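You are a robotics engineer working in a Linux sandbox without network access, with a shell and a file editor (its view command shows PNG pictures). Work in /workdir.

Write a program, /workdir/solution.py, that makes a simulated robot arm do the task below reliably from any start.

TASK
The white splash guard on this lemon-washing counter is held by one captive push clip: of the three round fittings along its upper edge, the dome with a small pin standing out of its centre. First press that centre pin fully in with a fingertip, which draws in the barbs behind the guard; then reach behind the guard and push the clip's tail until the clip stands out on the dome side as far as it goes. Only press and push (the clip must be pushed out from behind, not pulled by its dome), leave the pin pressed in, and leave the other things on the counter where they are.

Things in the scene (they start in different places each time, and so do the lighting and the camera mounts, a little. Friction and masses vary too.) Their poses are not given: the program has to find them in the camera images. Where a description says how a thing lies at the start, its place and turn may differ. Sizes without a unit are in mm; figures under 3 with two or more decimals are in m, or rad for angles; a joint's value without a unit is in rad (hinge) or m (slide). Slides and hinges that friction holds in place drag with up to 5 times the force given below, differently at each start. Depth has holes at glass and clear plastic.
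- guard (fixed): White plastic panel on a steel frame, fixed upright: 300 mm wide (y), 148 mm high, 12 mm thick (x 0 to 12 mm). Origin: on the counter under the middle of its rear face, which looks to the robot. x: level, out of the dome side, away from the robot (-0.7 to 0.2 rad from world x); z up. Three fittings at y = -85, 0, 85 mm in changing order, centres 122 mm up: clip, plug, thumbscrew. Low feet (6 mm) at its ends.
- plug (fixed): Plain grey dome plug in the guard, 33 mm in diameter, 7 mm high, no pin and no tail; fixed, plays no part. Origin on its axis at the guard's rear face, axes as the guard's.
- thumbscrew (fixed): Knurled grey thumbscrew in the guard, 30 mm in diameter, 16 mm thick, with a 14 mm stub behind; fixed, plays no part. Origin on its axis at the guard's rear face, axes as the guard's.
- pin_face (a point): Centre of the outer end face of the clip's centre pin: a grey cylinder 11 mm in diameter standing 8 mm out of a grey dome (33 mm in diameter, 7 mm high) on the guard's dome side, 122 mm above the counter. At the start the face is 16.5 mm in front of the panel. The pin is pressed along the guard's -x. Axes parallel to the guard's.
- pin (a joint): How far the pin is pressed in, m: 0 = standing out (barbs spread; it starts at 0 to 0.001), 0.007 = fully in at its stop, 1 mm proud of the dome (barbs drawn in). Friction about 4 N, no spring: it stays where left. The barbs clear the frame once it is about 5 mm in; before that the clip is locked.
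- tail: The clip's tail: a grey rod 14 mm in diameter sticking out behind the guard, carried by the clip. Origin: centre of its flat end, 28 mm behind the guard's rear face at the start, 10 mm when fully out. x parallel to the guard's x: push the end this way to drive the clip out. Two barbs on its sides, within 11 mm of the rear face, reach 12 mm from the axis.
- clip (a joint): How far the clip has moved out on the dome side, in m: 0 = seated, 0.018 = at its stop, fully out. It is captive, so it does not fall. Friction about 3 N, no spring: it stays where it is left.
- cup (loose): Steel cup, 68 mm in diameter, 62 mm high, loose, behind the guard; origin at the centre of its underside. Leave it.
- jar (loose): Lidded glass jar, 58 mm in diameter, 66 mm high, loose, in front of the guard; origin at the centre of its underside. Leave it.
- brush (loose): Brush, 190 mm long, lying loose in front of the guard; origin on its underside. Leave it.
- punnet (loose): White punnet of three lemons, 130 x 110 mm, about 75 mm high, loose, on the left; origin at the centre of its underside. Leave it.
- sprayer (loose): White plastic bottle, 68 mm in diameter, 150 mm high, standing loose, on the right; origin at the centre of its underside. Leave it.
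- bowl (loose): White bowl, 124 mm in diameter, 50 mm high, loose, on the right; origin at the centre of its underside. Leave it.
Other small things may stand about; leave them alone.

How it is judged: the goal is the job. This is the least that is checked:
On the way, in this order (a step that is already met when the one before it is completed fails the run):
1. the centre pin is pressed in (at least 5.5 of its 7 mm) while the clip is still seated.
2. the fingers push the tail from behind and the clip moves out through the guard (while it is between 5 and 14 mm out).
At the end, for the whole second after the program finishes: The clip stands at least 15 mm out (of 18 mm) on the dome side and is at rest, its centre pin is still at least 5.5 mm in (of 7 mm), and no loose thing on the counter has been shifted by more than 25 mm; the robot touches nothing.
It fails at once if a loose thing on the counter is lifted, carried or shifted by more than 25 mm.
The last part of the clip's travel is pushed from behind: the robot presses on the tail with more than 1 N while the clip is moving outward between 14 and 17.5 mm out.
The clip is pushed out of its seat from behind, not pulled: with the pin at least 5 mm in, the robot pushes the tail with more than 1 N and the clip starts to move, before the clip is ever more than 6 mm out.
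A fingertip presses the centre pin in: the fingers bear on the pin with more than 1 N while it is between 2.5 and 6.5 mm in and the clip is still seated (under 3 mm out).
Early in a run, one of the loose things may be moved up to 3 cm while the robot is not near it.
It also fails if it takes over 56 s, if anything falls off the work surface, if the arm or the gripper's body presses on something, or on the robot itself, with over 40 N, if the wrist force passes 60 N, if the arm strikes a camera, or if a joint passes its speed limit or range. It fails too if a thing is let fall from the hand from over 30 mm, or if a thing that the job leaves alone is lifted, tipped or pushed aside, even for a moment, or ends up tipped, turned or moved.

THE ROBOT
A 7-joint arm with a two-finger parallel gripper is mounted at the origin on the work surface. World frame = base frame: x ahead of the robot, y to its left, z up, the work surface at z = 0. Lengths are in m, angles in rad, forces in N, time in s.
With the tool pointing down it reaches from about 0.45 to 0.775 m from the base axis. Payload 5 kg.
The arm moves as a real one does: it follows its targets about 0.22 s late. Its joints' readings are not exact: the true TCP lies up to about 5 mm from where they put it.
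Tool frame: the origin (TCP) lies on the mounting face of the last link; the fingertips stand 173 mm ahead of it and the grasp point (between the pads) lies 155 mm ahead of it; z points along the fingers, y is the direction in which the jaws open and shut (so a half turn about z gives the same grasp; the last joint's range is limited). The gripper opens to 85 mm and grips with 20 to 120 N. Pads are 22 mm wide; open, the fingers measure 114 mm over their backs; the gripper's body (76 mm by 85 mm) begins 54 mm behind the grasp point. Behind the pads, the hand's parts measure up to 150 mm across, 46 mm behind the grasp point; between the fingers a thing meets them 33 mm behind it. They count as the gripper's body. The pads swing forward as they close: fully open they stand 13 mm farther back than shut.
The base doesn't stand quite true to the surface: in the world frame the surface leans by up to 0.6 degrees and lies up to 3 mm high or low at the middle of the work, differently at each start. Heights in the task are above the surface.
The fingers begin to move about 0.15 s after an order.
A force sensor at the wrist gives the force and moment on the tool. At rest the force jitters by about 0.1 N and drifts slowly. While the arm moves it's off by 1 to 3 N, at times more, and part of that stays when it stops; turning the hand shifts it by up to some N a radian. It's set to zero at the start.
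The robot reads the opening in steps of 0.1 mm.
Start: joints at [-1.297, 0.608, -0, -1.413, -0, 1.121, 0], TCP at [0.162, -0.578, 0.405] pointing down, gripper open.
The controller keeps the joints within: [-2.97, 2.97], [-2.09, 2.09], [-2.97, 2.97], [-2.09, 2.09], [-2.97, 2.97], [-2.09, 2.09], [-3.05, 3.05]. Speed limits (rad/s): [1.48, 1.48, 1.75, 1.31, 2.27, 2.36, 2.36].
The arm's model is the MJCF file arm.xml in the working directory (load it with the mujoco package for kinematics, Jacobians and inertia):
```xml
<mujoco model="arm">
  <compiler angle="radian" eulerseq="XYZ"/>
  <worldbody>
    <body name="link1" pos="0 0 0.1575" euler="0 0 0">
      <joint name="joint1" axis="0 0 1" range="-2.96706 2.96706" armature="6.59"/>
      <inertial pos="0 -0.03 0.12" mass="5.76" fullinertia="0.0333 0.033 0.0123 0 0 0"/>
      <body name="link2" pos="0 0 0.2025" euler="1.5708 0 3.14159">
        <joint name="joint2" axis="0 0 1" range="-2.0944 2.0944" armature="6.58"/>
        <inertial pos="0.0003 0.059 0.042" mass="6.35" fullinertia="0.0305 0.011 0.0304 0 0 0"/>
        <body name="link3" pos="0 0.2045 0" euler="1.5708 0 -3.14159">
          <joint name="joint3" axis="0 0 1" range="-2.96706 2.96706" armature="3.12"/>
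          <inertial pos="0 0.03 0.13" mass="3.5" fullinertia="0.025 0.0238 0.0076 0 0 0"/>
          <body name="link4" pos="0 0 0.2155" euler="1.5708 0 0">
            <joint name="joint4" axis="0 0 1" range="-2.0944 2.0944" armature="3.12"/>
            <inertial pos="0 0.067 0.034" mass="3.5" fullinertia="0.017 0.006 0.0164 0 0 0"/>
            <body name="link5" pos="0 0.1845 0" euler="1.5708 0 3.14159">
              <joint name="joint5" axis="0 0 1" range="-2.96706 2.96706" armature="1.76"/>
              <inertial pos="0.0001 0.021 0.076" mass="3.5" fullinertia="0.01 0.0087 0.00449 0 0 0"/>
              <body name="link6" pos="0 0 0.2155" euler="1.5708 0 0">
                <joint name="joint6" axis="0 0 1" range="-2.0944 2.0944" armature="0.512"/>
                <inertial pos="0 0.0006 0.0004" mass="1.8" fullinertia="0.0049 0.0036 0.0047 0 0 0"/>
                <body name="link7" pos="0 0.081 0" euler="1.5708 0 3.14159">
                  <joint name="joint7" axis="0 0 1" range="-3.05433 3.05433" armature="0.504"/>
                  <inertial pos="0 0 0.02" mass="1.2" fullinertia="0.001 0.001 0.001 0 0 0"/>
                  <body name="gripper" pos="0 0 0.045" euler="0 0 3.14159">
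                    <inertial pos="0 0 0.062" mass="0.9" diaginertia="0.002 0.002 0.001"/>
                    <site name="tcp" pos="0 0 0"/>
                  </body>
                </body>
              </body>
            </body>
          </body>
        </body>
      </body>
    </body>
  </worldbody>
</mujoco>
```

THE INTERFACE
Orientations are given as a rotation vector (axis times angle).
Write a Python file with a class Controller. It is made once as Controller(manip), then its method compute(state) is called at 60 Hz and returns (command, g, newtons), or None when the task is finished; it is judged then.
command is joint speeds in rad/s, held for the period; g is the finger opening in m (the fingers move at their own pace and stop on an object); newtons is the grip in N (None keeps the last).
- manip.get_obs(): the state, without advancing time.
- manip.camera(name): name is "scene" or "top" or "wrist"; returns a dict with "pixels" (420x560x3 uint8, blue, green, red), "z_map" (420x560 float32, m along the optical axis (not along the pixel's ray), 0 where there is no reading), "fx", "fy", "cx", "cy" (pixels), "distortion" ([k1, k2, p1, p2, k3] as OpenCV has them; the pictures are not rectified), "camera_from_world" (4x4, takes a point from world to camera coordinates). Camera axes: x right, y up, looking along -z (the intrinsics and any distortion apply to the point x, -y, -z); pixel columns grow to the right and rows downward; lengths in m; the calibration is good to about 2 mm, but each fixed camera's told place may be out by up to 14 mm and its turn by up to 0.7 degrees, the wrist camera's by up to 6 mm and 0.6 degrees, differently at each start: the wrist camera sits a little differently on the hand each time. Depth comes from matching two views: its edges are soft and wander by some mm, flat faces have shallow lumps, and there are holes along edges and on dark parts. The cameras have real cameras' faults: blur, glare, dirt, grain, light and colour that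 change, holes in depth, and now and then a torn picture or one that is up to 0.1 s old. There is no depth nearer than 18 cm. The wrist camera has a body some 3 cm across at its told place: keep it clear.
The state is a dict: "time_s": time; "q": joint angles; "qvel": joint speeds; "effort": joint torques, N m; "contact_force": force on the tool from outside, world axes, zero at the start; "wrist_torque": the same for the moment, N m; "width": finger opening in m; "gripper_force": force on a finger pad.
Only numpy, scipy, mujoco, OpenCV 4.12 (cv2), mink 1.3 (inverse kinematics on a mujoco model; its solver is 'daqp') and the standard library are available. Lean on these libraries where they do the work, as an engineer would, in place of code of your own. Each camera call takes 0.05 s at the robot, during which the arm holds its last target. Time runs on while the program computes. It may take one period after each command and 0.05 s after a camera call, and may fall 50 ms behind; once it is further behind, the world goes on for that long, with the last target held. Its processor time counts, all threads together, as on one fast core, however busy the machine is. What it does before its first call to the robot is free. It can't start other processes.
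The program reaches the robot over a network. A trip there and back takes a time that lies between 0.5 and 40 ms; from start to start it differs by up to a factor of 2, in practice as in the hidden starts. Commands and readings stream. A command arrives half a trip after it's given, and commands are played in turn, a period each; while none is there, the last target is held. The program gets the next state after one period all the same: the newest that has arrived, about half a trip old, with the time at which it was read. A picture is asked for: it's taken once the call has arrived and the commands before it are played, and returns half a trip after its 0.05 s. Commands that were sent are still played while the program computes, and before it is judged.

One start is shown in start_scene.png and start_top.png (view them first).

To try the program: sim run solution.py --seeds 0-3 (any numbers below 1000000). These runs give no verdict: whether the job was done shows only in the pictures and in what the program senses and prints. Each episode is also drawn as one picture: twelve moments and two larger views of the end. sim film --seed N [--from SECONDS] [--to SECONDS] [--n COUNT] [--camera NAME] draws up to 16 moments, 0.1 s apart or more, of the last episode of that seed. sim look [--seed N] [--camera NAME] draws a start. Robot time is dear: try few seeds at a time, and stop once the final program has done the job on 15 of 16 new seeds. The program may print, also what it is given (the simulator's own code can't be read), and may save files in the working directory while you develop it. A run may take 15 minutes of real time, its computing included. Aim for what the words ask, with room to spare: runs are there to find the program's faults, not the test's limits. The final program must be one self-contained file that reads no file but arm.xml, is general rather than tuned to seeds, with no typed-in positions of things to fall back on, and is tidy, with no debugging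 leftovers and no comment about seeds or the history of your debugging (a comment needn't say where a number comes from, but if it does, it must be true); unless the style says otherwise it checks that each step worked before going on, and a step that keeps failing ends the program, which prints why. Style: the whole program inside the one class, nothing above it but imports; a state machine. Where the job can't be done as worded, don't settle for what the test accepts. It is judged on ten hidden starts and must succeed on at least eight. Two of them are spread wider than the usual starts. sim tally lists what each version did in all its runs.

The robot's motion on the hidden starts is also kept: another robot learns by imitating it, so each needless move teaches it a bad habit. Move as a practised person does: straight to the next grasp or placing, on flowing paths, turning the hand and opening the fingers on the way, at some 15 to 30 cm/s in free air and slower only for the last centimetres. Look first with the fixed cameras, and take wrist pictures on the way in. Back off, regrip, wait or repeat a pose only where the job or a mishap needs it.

View /workdir/start_scene.png

View /workdir/start_top.png

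```bash
cd /workdir; ls -la; sim --help; sim run --help; sim film --help; sim look --help; nproc; python -c "import matplotlib; print(matplotlib.__version__)"
```

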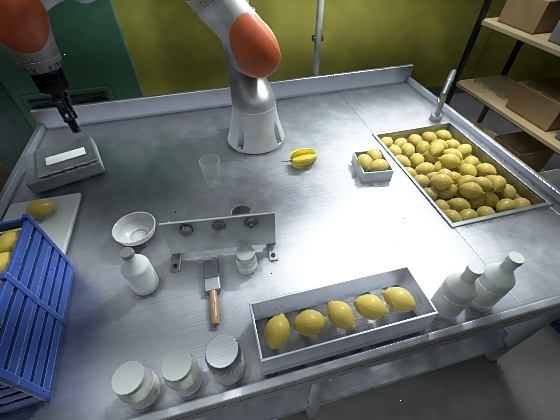

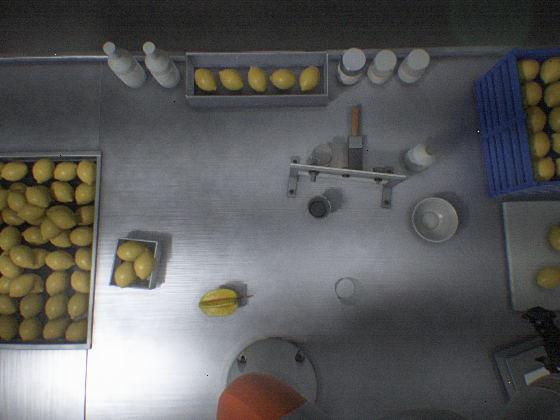

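```text
total 692
drwxr-xr-x  3 agent agent   4096 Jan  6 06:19 .
drwxr-xr-x 23 root  root    4096 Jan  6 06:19 ..
-rw-r--r--  1 agent agent   2242 Jan  1  1970 arm.xml
drwxr-xr-x  2 agent agent   4096 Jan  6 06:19 pics
-rw-r--r--  1 agent agent 301121 Jan  1  1970 start_scene.png
-rw-r--r--  1 agent agent 387050 Jan  1  1970 start_top.png
usage: sim [-h] {run,look,film,tally} ...

positional arguments:
  {run,look,film,tally}

options:
  -h, --help            show this help message and exit
usage: sim run [-h] [--seeds SEEDS] [--film] program

positional arguments:
  program

options:
  -h, --help     show this help message and exit
  --seeds SEEDS
  --film
usage: sim film [-h] [--seed SEED] [--from START] [--to STOP] [--n N]
                [--camera CAMERA]

options:
  -h, --help       show this help message and exit
  --seed SEED
  --from START
  --to STOP
  --n N
  --camera CAMERA
usage: sim look [-h] [--seed SEED] [--camera CAMERA]

options:
  -h, --help       show this help message and exit
  --seed SEED
  --camera CAMERA
4
Traceback (most recent call last):
  File "<string>", line 1, in <module>
    import matplotlib; print(matplotlib.__version__)
    ^^^^^^^^^^^^^^^^^
ModuleNotFoundError: No module named 'matplotlib'
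```

```bash
cd /workdir; mkdir -p data; cat > probe.py <<'E'
import numpy as np, pickle, time, os
class Controller:
    def __init__(s, m):
        s.m=m
    def compute(s, st):
        d={n:s.m.camera(n) for n in ("scene","top","wrist")}
        d2={n:s.m.camera(n) for n in ("scene","top")}
        n=len(os.listdir('data'))
        pickle.dump((d,d2,st),open('data/s%d.pkl'%int(time.time()*1000),'wb'))
        print(st)
        for k,v in d.items(): print(k,{a:b for a,b in v.items() if a not in('pixels','z_map')}); print(np.linalg.inv(v['camera_from_world']))
        return None
E
time sim run probe.py --seeds 0-5; ls data pics
```

```text
seed 0: ran (1.75 s)
  peaks (forces smoothed over 0.04 s; joint_speed as a share of its limit): {'wrist_N': 0.03, 'joint_speed': 0.0}
  printed:
    {'time_s': 0.0, 'q': array([-1.29700263e+00,  6.07798716e-01,  5.03134917e-06, -1.41319873e+00,
            2.31609740e-08,  1.12059469e+00,  4.81818254e-06]), 'qvel': array([-0.00148527, -0.00052806, -0.00134003, -0.00015649,  0.00074217,
            0.00145469,  0.00029819]), 'effort': array([-9.21927145e-02, -5.79707851e+01, -4.65229463e-01,  2.39233020e+01,
           -6.41889320e-01,  5.81483666e-03,  2.40691739e-02]), 'contact_force': array([0., 0., 0.]), 'wrist_torque': array([-0.00145594, -0.00094176, -0.00218997]), 'gripper_force': 0.0, 'width': 0.085426}
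    scene {'fx': 305.08333333333337, 'fy': 305.08333333333337, 'cx': 279.7916666666667, 'cy': 209.79166666666666, 'distortion': array([0., 0., 0., 0., 0.]), 'camera_from_world': array([[ 0.27215672,  0.96215573,  0.01367704, -0.12379811],
           [-0.70839157,  0.19071662,  0.67956498,  0.29613309],
           [ 0.6512389 , -0.19463688,  0.73348782, -1.32605502],
           [ 0.        ,  0.        ,  0.        ,  1.        ]])}
    [[ 0.27215672 -0.70839157  0.6512389   1.10704928]
     [ 0.96215573  0.19071662 -0.19463688 -0.19546364]
     [ 0.01367704  0.67956498  0.73348782  0.77309672]
     [ 0.          0.          0.          1.        ]]
    top {'fx': 418.5125, 'fy': 418.5125, 'cx': 283.0, 'cy': 186.04999999999998, 'distortion': array([ 0.16, -0.22,  0.  ,  0.  ,  0.  ]), 'camera_from_world': array([[-0.01300926, -0.99990613, -0.00429979, -0.02488913],
           [ 0.98991895, -0.01348561,  0.14099152, -0.53870919],
           [-0.14103627, -0.00242224,  0.99000147, -1.16785521],
           [ 0.        ,  0.        ,  0.        ,  1.        ]])}
    [[-0.01300926  0.98991895 -0.14103627  0.3682447 ]
     [-0.99990613 -0.01348561 -0.00242224 -0.03498045]
     [-0.00429979  0.14099152  0.99000147  1.23202478]
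     [ 0.          0.          0.          1.        ]]
    wrist {'fx': 341.91499999999996, 'fy': 341.46000000000004, 'cx': 277.7675, 'cy': 210.31375, 'distortion': array([-0.05217,  0.05894,  0.00016,  0.00083, -0.01939]), 'camera_from_world': array([[-9.62528883e-01, -2.71177583e-01, -9.31437791e-04,
             2.27359418e-02],
           [ 2.61229471e-01, -9.26285838e-01, -2.71576343e-01,
            -5.42175433e-01],
           [ 7.27826386e-02, -2.61643393e-01,  9.62416450e-01,
            -5.41501205e-01],
           [ 0.00000000e+00,  0.00000000e+00,  0.00000000e+00,
             1.00000000e+00]])}
    [[-9.62528883e-01  2.61229471e-01  7.27826386e-02  2.02928089e-01]
     [-2.71177583e-01 -9.26285838e-01 -2.61643393e-01 -6.37724160e-01]
     [-9.31437791e-04 -2.71576343e-01  9.62416450e-01  3.73928823e-01]
     [ 0.00000000e+00  0.00000000e+00  0.00000000e+00  1.00000000e+00]]
seed 1: ran (1.75 s)
  peaks (forces smoothed over 0.04 s; joint_speed as a share of its limit): {'wrist_N': 0.03, 'joint_speed': 0.0}
  printed:
    {'time_s': 0.0, 'q': array([-1.29699939e+00,  6.07801558e-01,  4.12607350e-07, -1.41320176e+00,
            9.46638434e-07,  1.12060294e+00, -1.31066855e-06]), 'qvel': array([-1.48840281e-03,  1.80240439e-05,  2.01065749e-03,  1.33375527e-03,
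            7.89827749e-04,  1.08704937e-03,  9.12152497e-04]), 'effort': array([ 4.63369881e-01, -5.80730188e+01, -1.91506464e-01,  2.38974961e+01,
           -5.93524855e-01,  2.66670877e-02,  2.36077841e-02]), 'contact_force': array([0., 0., 0.]), 'wrist_torque': array([ 0.00216108, -0.00494446,  0.00146287]), 'gripper_force': 0.0, 'width': 0.085426}
    scene {'fx': 305.08333333333337, 'fy': 305.08333333333337, 'cx': 279.7916666666667, 'cy': 209.79166666666666, 'distortion': array([0., 0., 0., 0., 0.]), 'camera_from_world': array([[ 0.30981085,  0.95076509,  0.00793681, -0.1529336 ],
           [-0.67651687,  0.21456507,  0.70447623,  0.29459196],
           [ 0.66808844, -0.22362376,  0.7096832 , -1.30591909],
           [ 0.        ,  0.        ,  0.        ,  1.        ]])}
    [[ 0.30981085 -0.67651687  0.66808844  1.11914637]
     [ 0.95076509  0.21456507 -0.22362376 -0.20983976]
     [ 0.00793681  0.70447623  0.7096832   0.72046961]
     [ 0.          0.          0.          1.        ]]
    top {'fx': 418.5125, 'fy': 418.5125, 'cx': 283.0, 'cy': 186.04999999999998, 'distortion': array([ 0.16, -0.22,  0.  ,  0.  ,  0.  ]), 'camera_from_world': array([[-0.01976406, -0.99977008, -0.00831647,  0.00344824],
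           [ 0.98959156, -0.02074739,  0.14240118, -0.5249213 ],
           [-0.14254098, -0.00541549,  0.98977409, -1.18270775],
           [ 0.        ,  0.        ,  0.        ,  1.        ]])}
    [[-0.01976406  0.98959156 -0.14254098  0.35094152]
     [-0.99977008 -0.02074739 -0.00541549 -0.01384824]
     [-0.00831647  0.14240118  0.98977409  1.24539157]
     [ 0.          0.          0.          1.        ]]
    wrist {'fx': 341.91499999999996, 'fy': 341.46000000000004, 'cx': 277.7675, 'cy': 210.31375, 'distortion': array([-0.05217,  0.05894,  0.00016,  0.00083, -0.01939]), 'camera_from_world': array([[-9.62528864e-01, -2.71177649e-01, -9.31638437e-04,
             2.27360085e-02],
           [ 2.61229604e-01, -9.26285865e-01, -2.71576123e-01,
            -5.42177197e-01],
           [ 7.27824110e-02, -2.61643229e-01,  9.62416511e-01,
            -5.41494738e-01],
           [ 0.00000000e+00,  0.00000000e+00,  0.00000000e+00,
             1.00000000e+00]])}
    [[-9.62528864e-01  2.61229604e-01  7.27824110e-02  2.02928091e-01]
     [-2.71177649e-01 -9.26285865e-01 -2.61643229e-01 -6.37724008e-01]
     [-9.31638437e-04 -2.71576123e-01  9.62416511e-01  3.73922278e-01]
     [ 0.00000000e+00  0.00000000e+00  0.00000000e+00  1.00000000e+00]]
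seed 2: ran (1.71 s)
  peaks (forces smoothed over 0.04 s; joint_speed as a share of its limit): {'wrist_N': 0.02, 'joint_speed': 0.0}
  printed:
    {'time_s': 0.0, 'q': array([-1.29699526e+00,  6.07801674e-01,  2.60109124e-06, -1.41319892e+00,
           -2.55321853e-06,  1.12060534e+00,  7.22443251e-07]), 'qvel': array([ 0.00093442,  0.00057722,  0.00082953, -0.00116555,  0.00077421,
            0.00070188,  0.00017658]), 'effort': array([-2.22967852e-01, -5.79386631e+01, -5.53325670e-01,  2.39349855e+01,
           -6.40563973e-01,  5.08264459e-03, -4.24001513e-03]), 'contact_force': array([0., 0., 0.]), 'wrist_torque': array([ 0.00054426,  0.00283945, -0.00154647]), 'gripper_force': 0.0, 'width': 0.085426}
    scene {'fx': 305.08333333333337, 'fy': 305.08333333333337, 'cx': 279.7916666666667, 'cy': 209.79166666666666, 'distortion': array([0., 0., 0., 0., 0.]), 'camera_from_world': array([[ 0.25745706,  0.96628789, -0.00188873, -0.10998181],
           [-0.70767413,  0.18988241,  0.68054536,  0.31963314],
           [ 0.65796138, -0.1738746 ,  0.73270351, -1.3189576 ],
           [ 0.        ,  0.        ,  0.        ,  1.        ]])}
    [[ 0.25745706 -0.70767413  0.65796138  1.12233486]
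     [ 0.96628789  0.18988241 -0.1738746  -0.18375184]
     [-0.00188873  0.68054536  0.73270351  0.74867229]
     [ 0.          0.          0.          1.        ]]
    top {'fx': 418.5125, 'fy': 418.5125, 'cx': 283.0, 'cy': 186.04999999999998, 'distortion': array([ 0.16, -0.22,  0.  ,  0.  ,  0.  ]), 'camera_from_world': array([[ 0.01313493, -0.99975031,  0.01807722, -0.03754664],
           [ 0.98841784,  0.01571531,  0.15094106, -0.54238723],
           [-0.15118746,  0.01588525,  0.98837746, -1.18883279],
           [ 0.        ,  0.        ,  0.        ,  1.        ]])}
    [[ 0.01313493  0.98841784 -0.15118746  0.35686177]
     [-0.99975031  0.01571531  0.01588525 -0.01012857]
     [ 0.01807722  0.15094106  0.98837746  1.25756278]
     [ 0.          0.          0.          1.        ]]
    wrist {'fx': 341.91499999999996, 'fy': 341.46000000000004, 'cx': 277.7675, 'cy': 210.31375, 'distortion': array([-0.05217,  0.05894,  0.00016,  0.00083, -0.01939]), 'camera_from_world': array([[-9.62528881e-01, -2.71177591e-01, -9.31721645e-04,
             2.27380674e-02],
           [ 2.61229557e-01, -9.26285830e-01, -2.71576288e-01,
            -5.42187209e-01],
           [ 7.27823631e-02, -2.61643414e-01,  9.62416465e-01,
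            -5.41488569e-01],
           [ 0.00000000e+00,  0.00000000e+00,  0.00000000e+00,
             1.00000000e+00]])}
    [[-9.62528881e-01  2.61229557e-01  7.27823631e-02  2.02932189e-01]
     [-2.71177591e-01 -9.26285830e-01 -2.61643414e-01 -6.37731192e-01]
     [-9.31721645e-04 -2.71576288e-01  9.62416465e-01  3.73913510e-01]
     [ 0.00000000e+00  0.00000000e+00  0.00000000e+00  1.00000000e+00]]
seed 3: ran (1.72 s)
  peaks (forces smoothed over 0.04 s; joint_speed as a share of its limit): {'wrist_N': 0.04, 'joint_speed': 0.0}
  printed:
    {'time_s': 0.0, 'q': array([-1.29699834e+00,  6.07801190e-01, -4.68952733e-07, -1.41319934e+00,
            5.09049168e-06,  1.12060106e+00,  1.75231525e-06]), 'qvel': array([ 2.14221150e-04,  6.79749809e-04, -1.89789758e-04, -6.97719372e-04,
            5.42913278e-05, -1.64987723e-04, -1.62182513e-05]), 'effort': array([-5.88526130e-01, -5.81409018e+01, -7.31757478e-01,  2.38243529e+01,
           -6.56166942e-01,  3.69381201e-02,  2.90990498e-02]), 'contact_force': array([0., 0., 0.]), 'wrist_torque': array([-0.00143829, -0.00199949, -0.00305757]), 'gripper_force': 0.0, 'width': 0.085426}
    scene {'fx': 305.08333333333337, 'fy': 305.08333333333337, 'cx': 279.7916666666667, 'cy': 209.79166666666666, 'distortion': array([0., 0., 0., 0., 0.]), 'camera_from_world': array([[ 0.26935595,  0.96303944, -0.00155029, -0.11280229],
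           [-0.71290646,  0.20047713,  0.67199204,  0.3291037 ],
           [ 0.64746563, -0.17989984,  0.74055675, -1.31745812],
           [ 0.        ,  0.        ,  0.        ,  1.        ]])}
    [[ 0.26935595 -0.71290646  0.64746563  1.11801298]
     [ 0.96303944  0.20047713 -0.17989984 -0.19435522]
     [-0.00155029  0.67199204  0.74055675  0.75432256]
     [ 0.          0.          0.          1.        ]]
    top {'fx': 418.5125, 'fy': 418.5125, 'cx': 283.0, 'cy': 186.04999999999998, 'distortion': array([ 0.16, -0.22,  0.  ,  0.  ,  0.  ]), 'camera_from_world': array([[ 0.02362036, -0.99970518, -0.00562458, -0.0227307 ],
           [ 0.99178848,  0.02272523,  0.12585379, -0.51306286],
           [-0.12568886, -0.0085511 ,  0.99203286, -1.19879902],
           [ 0.        ,  0.        ,  0.        ,  1.        ]])}
    [[ 0.02362036  0.99178848 -0.12568886  0.35871105]
     [-0.99970518  0.02272523 -0.0085511  -0.02131558]
     [-0.00562458  0.12585379  0.99203286  1.25369107]
     [ 0.          0.          0.          1.        ]]
    wrist {'fx': 341.91499999999996, 'fy': 341.46000000000004, 'cx': 277.7675, 'cy': 210.31375, 'distortion': array([-0.05217,  0.05894,  0.00016,  0.00083, -0.01939]), 'camera_from_world': array([[-9.62528851e-01, -2.71177696e-01, -9.31674793e-04,
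             2.27366810e-02],
           [ 2.61229643e-01, -9.26285794e-01, -2.71576327e-01,
            -5.42179227e-01],
           [ 7.27824454e-02, -2.61643431e-01,  9.62416454e-01,
            -5.41498098e-01],
           [ 0.00000000e+00,  0.00000000e+00,  0.00000000e+00,
             1.00000000e+00]])}
    [[-9.62528851e-01  2.61229643e-01  7.27824454e-02  2.02929553e-01]
     [-2.71177696e-01 -9.26285794e-01 -2.61643431e-01 -6.37726655e-01]
     [-9.31674793e-04 -2.71576327e-01  9.62416454e-01  3.73924820e-01]
     [ 0.00000000e+00  0.00000000e+00  0.00000000e+00  1.00000000e+00]]
seed 4: ran (1.7 s)
  peaks (forces smoothed over 0.04 s; joint_speed as a share of its limit): {'wrist_N': 0.03, 'joint_speed': 0.0}
  printed:
    {'time_s': 0.0, 'q': array([-1.29699866e+00,  6.07801730e-01,  1.74562157e-06, -1.41319685e+00,
            1.43922491e-06,  1.12060093e+00, -5.00396191e-06]), 'qvel': array([-0.00030674, -0.0007701 , -0.00087464,  0.000323  ,  0.00087086,
            0.00049067, -0.00012627]), 'effort': array([ 3.52506304e-01, -5.81828313e+01, -2.83049406e-01,  2.38484492e+01,
           -6.26713138e-01,  5.73001084e-02, -1.04970257e-02]), 'contact_force': array([0., 0., 0.]), 'wrist_torque': array([ 0.00567918, -0.00407902,  0.00609879]), 'gripper_force': 0.0, 'width': 0.085426}
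    scene {'fx': 305.08333333333337, 'fy': 305.08333333333337, 'cx': 279.7916666666667, 'cy': 209.79166666666666, 'distortion': array([0., 0., 0., 0., 0.]), 'camera_from_world': array([[ 0.2684506 ,  0.96321783, -0.01207018, -0.13130273],
           [-0.67842249,  0.19794341,  0.70750359,  0.26180832],
           [ 0.68386928, -0.18174109,  0.70660667, -1.33620454],
           [ 0.        ,  0.        ,  0.        ,  1.        ]])}
    [[ 0.2684506  -0.67842249  0.68386928  1.12665419]
     [ 0.96321783  0.19794341 -0.18174109 -0.16819337]
     [-0.01207018  0.70750359  0.70660667  0.75735586]
     [ 0.          0.          0.          1.        ]]
    top {'fx': 418.5125, 'fy': 418.5125, 'cx': 283.0, 'cy': 186.04999999999998, 'distortion': array([ 0.16, -0.22,  0.  ,  0.  ,  0.  ]), 'camera_from_world': array([[ 0.0065217 , -0.99988851, -0.01343291, -0.01211593],
           [ 0.98918496,  0.00448234,  0.146605  , -0.52970141],
           [-0.14652844, -0.01424375,  0.9891039 , -1.18339675],
           [ 0.        ,  0.        ,  0.        ,  1.        ]])}
    [[ 0.0065217   0.98918496 -0.14652844  0.3506504 ]
     [-0.99988851  0.00448234 -0.01424375 -0.02659629]
     [-0.01343291  0.146605    0.9891039   1.24799647]
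     [ 0.          0.          0.          1.        ]]
    wrist {'fx': 341.91499999999996, 'fy': 341.46000000000004, 'cx': 277.7675, 'cy': 210.31375, 'distortion': array([-0.05217,  0.05894,  0.00016,  0.00083, -0.01939]), 'camera_from_world': array([[-9.62528815e-01, -2.71177823e-01, -9.31630346e-04,
             2.27352180e-02],
           [ 2.61229758e-01, -9.26285779e-01, -2.71576267e-01,
            -5.42174303e-01],
           [ 7.27825050e-02, -2.61643352e-01,  9.62416471e-01,
            -5.41493780e-01],
           [ 0.00000000e+00,  0.00000000e+00,  0.00000000e+00,
             1.00000000e+00]])}
    [[-9.62528815e-01  2.61229758e-01  7.27825050e-02  2.02926638e-01]
     [-2.71177823e-01 -9.26285779e-01 -2.61643352e-01 -6.37721308e-01]
     [-9.31630346e-04 -2.71576267e-01  9.62416471e-01  3.73922040e-01]
     [ 0.00000000e+00  0.00000000e+00  0.00000000e+00  1.00000000e+00]]
seed 5: ran (1.7 s)
  peaks (forces smoothed over 0.04 s; joint_speed as a share of its limit): {'wrist_N': 0.05, 'joint_speed': 0.0}
  printed:
    {'time_s': 0.0, 'q': array([-1.29699789e+00,  6.07798462e-01,  9.12820168e-07, -1.41320404e+00,
            2.13479963e-06,  1.12059711e+00, -6.00555837e-06]), 'qvel': array([-0.00076588, -0.00138791,  0.00037393, -0.00045768,  0.00087693,
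           -0.00164898, -0.00100734]), 'effort': array([-1.20302648e-01, -5.78921216e+01, -4.84623703e-01,  2.39284545e+01,
           -6.55099097e-01, -6.90531893e-03,  3.47340572e-02]), 'contact_force': array([0., 0., 0.]), 'wrist_torque': array([-0.00047996,  0.00128469,  0.00205937]), 'gripper_force': 0.0, 'width': 0.085426}
    scene {'fx': 305.08333333333337, 'fy': 305.08333333333337, 'cx': 279.7916666666667, 'cy': 209.79166666666666, 'distortion': array([0., 0., 0., 0., 0.]), 'camera_from_world': array([[ 0.26981609,  0.96273866,  0.01826353, -0.1180199 ],
           [-0.70513065,  0.18463168,  0.68461808,  0.3110957 ],
           [ 0.65573626, -0.19759915,  0.72867313, -1.32064038],
           [ 0.        ,  0.        ,  0.        ,  1.        ]])}
    [[ 0.26981609 -0.70513065  0.65573626  1.11719856]
     [ 0.96273866  0.18463168 -0.19759915 -0.20477322]
     [ 0.01826353  0.68461808  0.72867313  0.75148888]
     [ 0.          0.          0.          1.        ]]
    top {'fx': 418.5125, 'fy': 418.5125, 'cx': 283.0, 'cy': 186.04999999999998, 'distortion': array([ 0.16, -0.22,  0.  ,  0.  ,  0.  ]), 'camera_from_world': array([[-0.02148395, -0.99973468,  0.00830663, -0.01851268],
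           [ 0.99014799, -0.02012657,  0.13857087, -0.52268106],
           [-0.13836692,  0.01120184,  0.99031768, -1.17201762],
           [ 0.        ,  0.        ,  0.        ,  1.        ]])}
    [[-0.02148395  0.99014799 -0.13836692  0.3549654 ]
     [-0.99973468 -0.02012657  0.01120184 -0.01589879]
     [ 0.00830663  0.13857087  0.99031768  1.23325192]
     [ 0.          0.          0.          1.        ]]
    wrist {'fx': 341.91499999999996, 'fy': 341.46000000000004, 'cx': 277.7675, 'cy': 210.31375, 'distortion': array([-0.05217,  0.05894,  0.00016,  0.00083, -0.01939]), 'camera_from_world': array([[-9.62528827e-01, -2.71177783e-01, -9.31625852e-04,
             2.27380285e-02],
           [ 2.61229728e-01, -9.26285823e-01, -2.71576146e-01,
            -5.42186576e-01],
           [ 7.27824653e-02, -2.61643237e-01,  9.62416505e-01,
            -5.41492780e-01],
           [ 0.00000000e+00,  0.00000000e+00,  0.00000000e+00,
             1.00000000e+00]])}
    [[-9.62528827e-01  2.61229728e-01  7.27824653e-02  2.02932439e-01]
     [-2.71177783e-01 -9.26285823e-01 -2.61643237e-01 -6.37731614e-01]
     [-9.31625852e-04 -2.71576146e-01  9.62416505e-01  3.73917831e-01]
     [ 0.00000000e+00  0.00000000e+00  0.00000000e+00  1.00000000e+00]]
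6 run
data:
s1799216425359.pkl
s1799216426299.pkl
s1799216426490.pkl
s1799216427249.pkl
s1799216434127.pkl
s1799216434350.pkl

pics:

real	0m18.298s
user	0m0.036s
sys	0m0.004s
```

```bash
cd /workdir; cat > v.py <<'E'
import pickle,glob,cv2,numpy as np
fs=sorted(glob.glob('data/s*.pkl'))
rows=[]
for f in fs:
    d,d2,st=pickle.load(open(f,'rb'))
    r=[]
    for n,(x0,y0,w,h) in (('scene',(110,160,240,150)),('top',(230,100,240,150))):
        p=d[n]['pixels'][y0:y0+h,x0:x0+w]; z=d[n]['z_map'][y0:y0+h,x0:x0+w]
        c=d[n]; v,u=np.mgrid[y0:y0+h,x0:x0+w]
        xy=cv2.undistortPoints(np.stack([u,v],-1).reshape(-1,1,2).astype(float),np.array([[c['fx'],0,c['cx']],[0,c['fy'],c['cy']],[0,0,1]]),c['distortion']).reshape(h,w,2)
        P=np.stack([xy[...,0]*z,-xy[...,1]*z,-z,np.ones_like(z)],-1)@np.linalg.inv(c['camera_from_world']).T
        hm=cv2.applyColorMap(np.clip((P[...,2]+.02)/.2*255,0,255).astype(np.uint8),cv2.COLORMAP_TURBO); hm[z==0]=0
        r+= [p,hm]
    rows.append(cv2.resize(np.hstack(r),None,fx=2,fy=2,interpolation=cv2.INTER_CUBIC))
cv2.imwrite('a.png',np.vstack(rows))
cv2.imwrite('b.png',d['wrist']['pixels'])
E
python v.py
```

View /workdir/a.png

View /workdir/b.png

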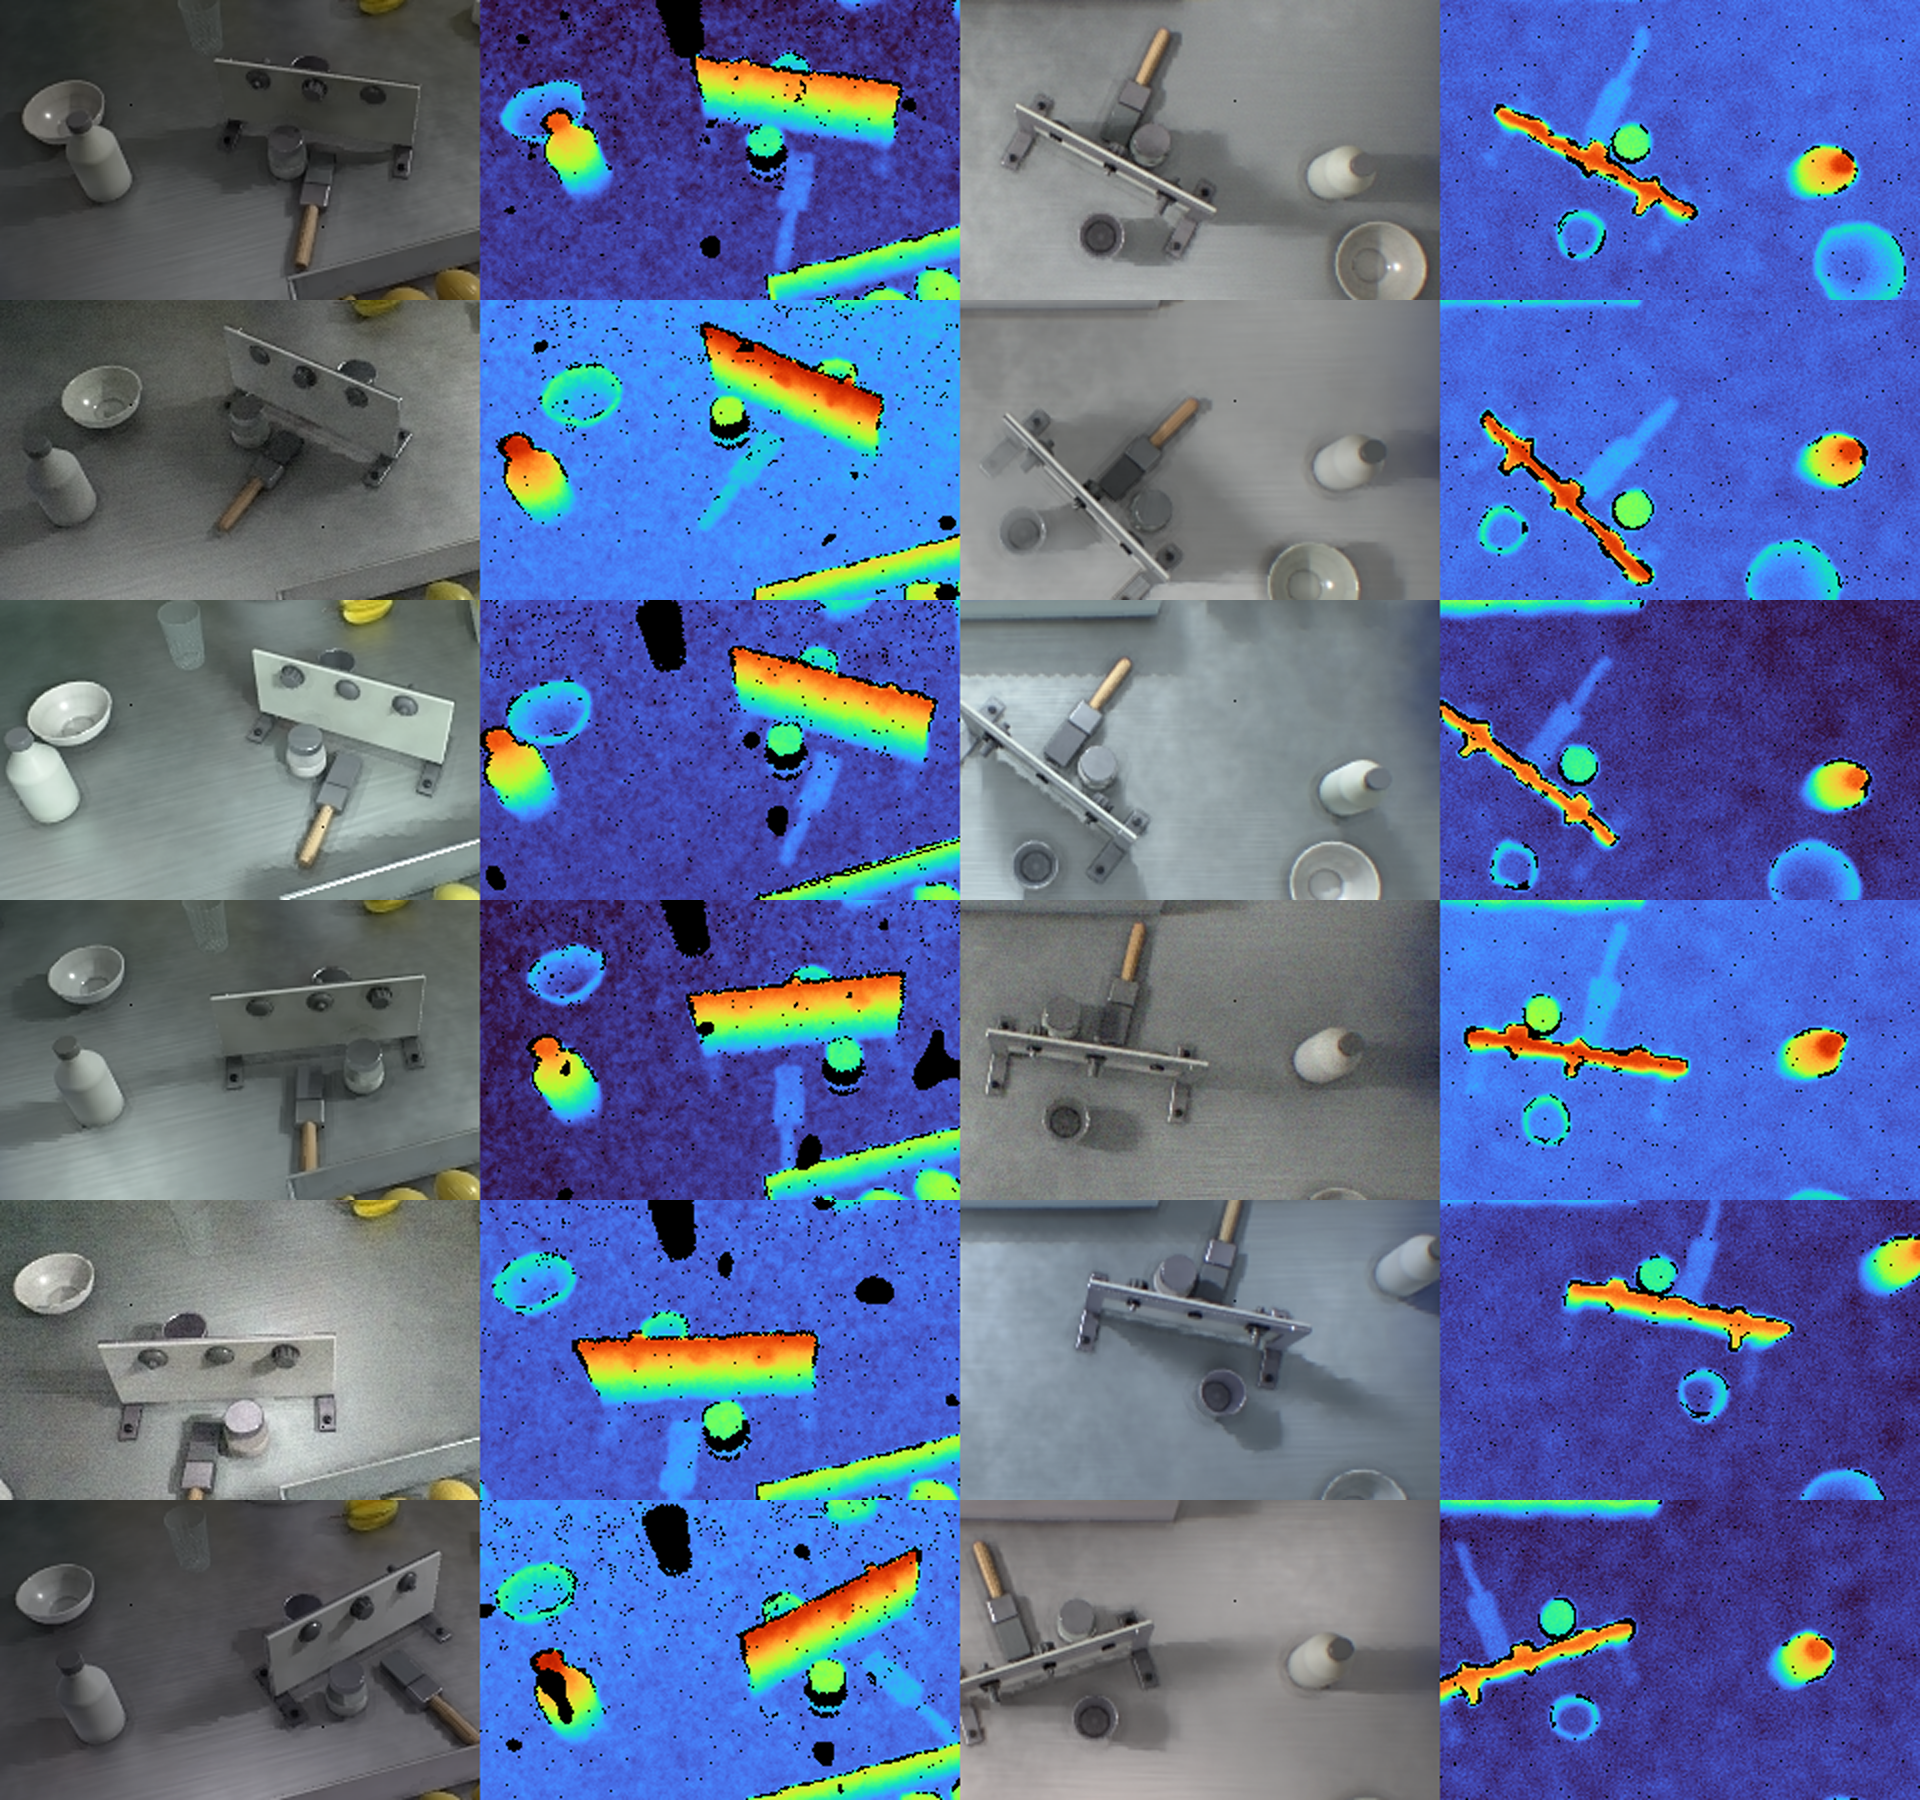

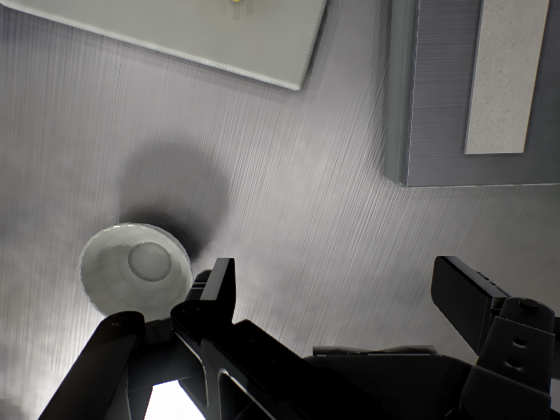

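```bash
cd /workdir; cat > top.py <<'E'
import pickle,glob,cv2,numpy as np,time
def cloud(c):
    z=c['z_map'];h,w=z.shape; v,u=np.mgrid[:h,:w]
    xy=cv2.undistortPoints(np.stack([u,v],-1).reshape(-1,1,2).astype(np.float32),np.array([[c['fx'],0,c['cx']],[0,c['fy'],c['cy']],[0,0,1]]),c['distortion']).reshape(h,w,2)
    T=np.linalg.inv(c['camera_from_world'])
    return np.stack([xy[...,0]*z,-xy[...,1]*z,-z],-1)@T[:3,:3].T+T[:3,3], z>0
if __name__=='__main__':
  ims=[]
  for f in sorted(glob.glob('data/s*.pkl')):
    d,d2,st=pickle.load(open(f,'rb'))
    P,ok=cloud(d['top']);p=P[ok]
    t=p[(abs(p[:,2])<.04)&(p[:,0]>.3)&(p[:,0]<.85)&(abs(p[:,1])<.4)][::10]
    A=np.c_[t[:,:2],np.ones(len(t))];m=abs(t[:,2]-np.median(t[:,2]))<.015
    for i in range(4):
        k=np.linalg.lstsq(A[m],t[m,2],rcond=None)[0];m=abs(A@k-t[:,2])<.006
    print(k,np.std((A@k-t[:,2])[m]))
    p[:,2]-=p[:,:2]@k[:2]+k[2]
    r=.004
    i=((1.0-p[:,0])/r).astype(int);j=((.7-p[:,1])/r).astype(int);g=(i>=0)&(i<260)&(j>=0)&(j<380)
    H=np.full((260,380),-1.);np.maximum.at(H,(i[g],j[g]),p[g,2])
    hm=cv2.applyColorMap(np.clip(H/.3*255,0,255).astype(np.uint8),cv2.COLORMAP_TURBO);hm[H<-.5]=0
    ims.append(cv2.resize(hm,None,fx=2,fy=2,interpolation=cv2.INTER_NEAREST))
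  cv2.imwrite('a.png',np.vstack([np.hstack(ims[i:i+2]) for i in (0,2,4)]))
E
python top.py
```

View /workdir/a.png

```text
[ 0.00648633 -0.00462124 -0.00244098] 0.002617756239619655
[-0.00311155  0.00723445  0.00675502] 0.0025627829081067634
[-0.01077048  0.0099116  -0.00210713] 0.002654667227542863
[0.0069119  0.00944316 0.00492384] 0.002702039243978715
[-0.00027805  0.00863686 -0.00640339] 0.0026079207214432685
[-0.00975536 -0.00058016 -0.00455392] 0.0026626885974562835
```

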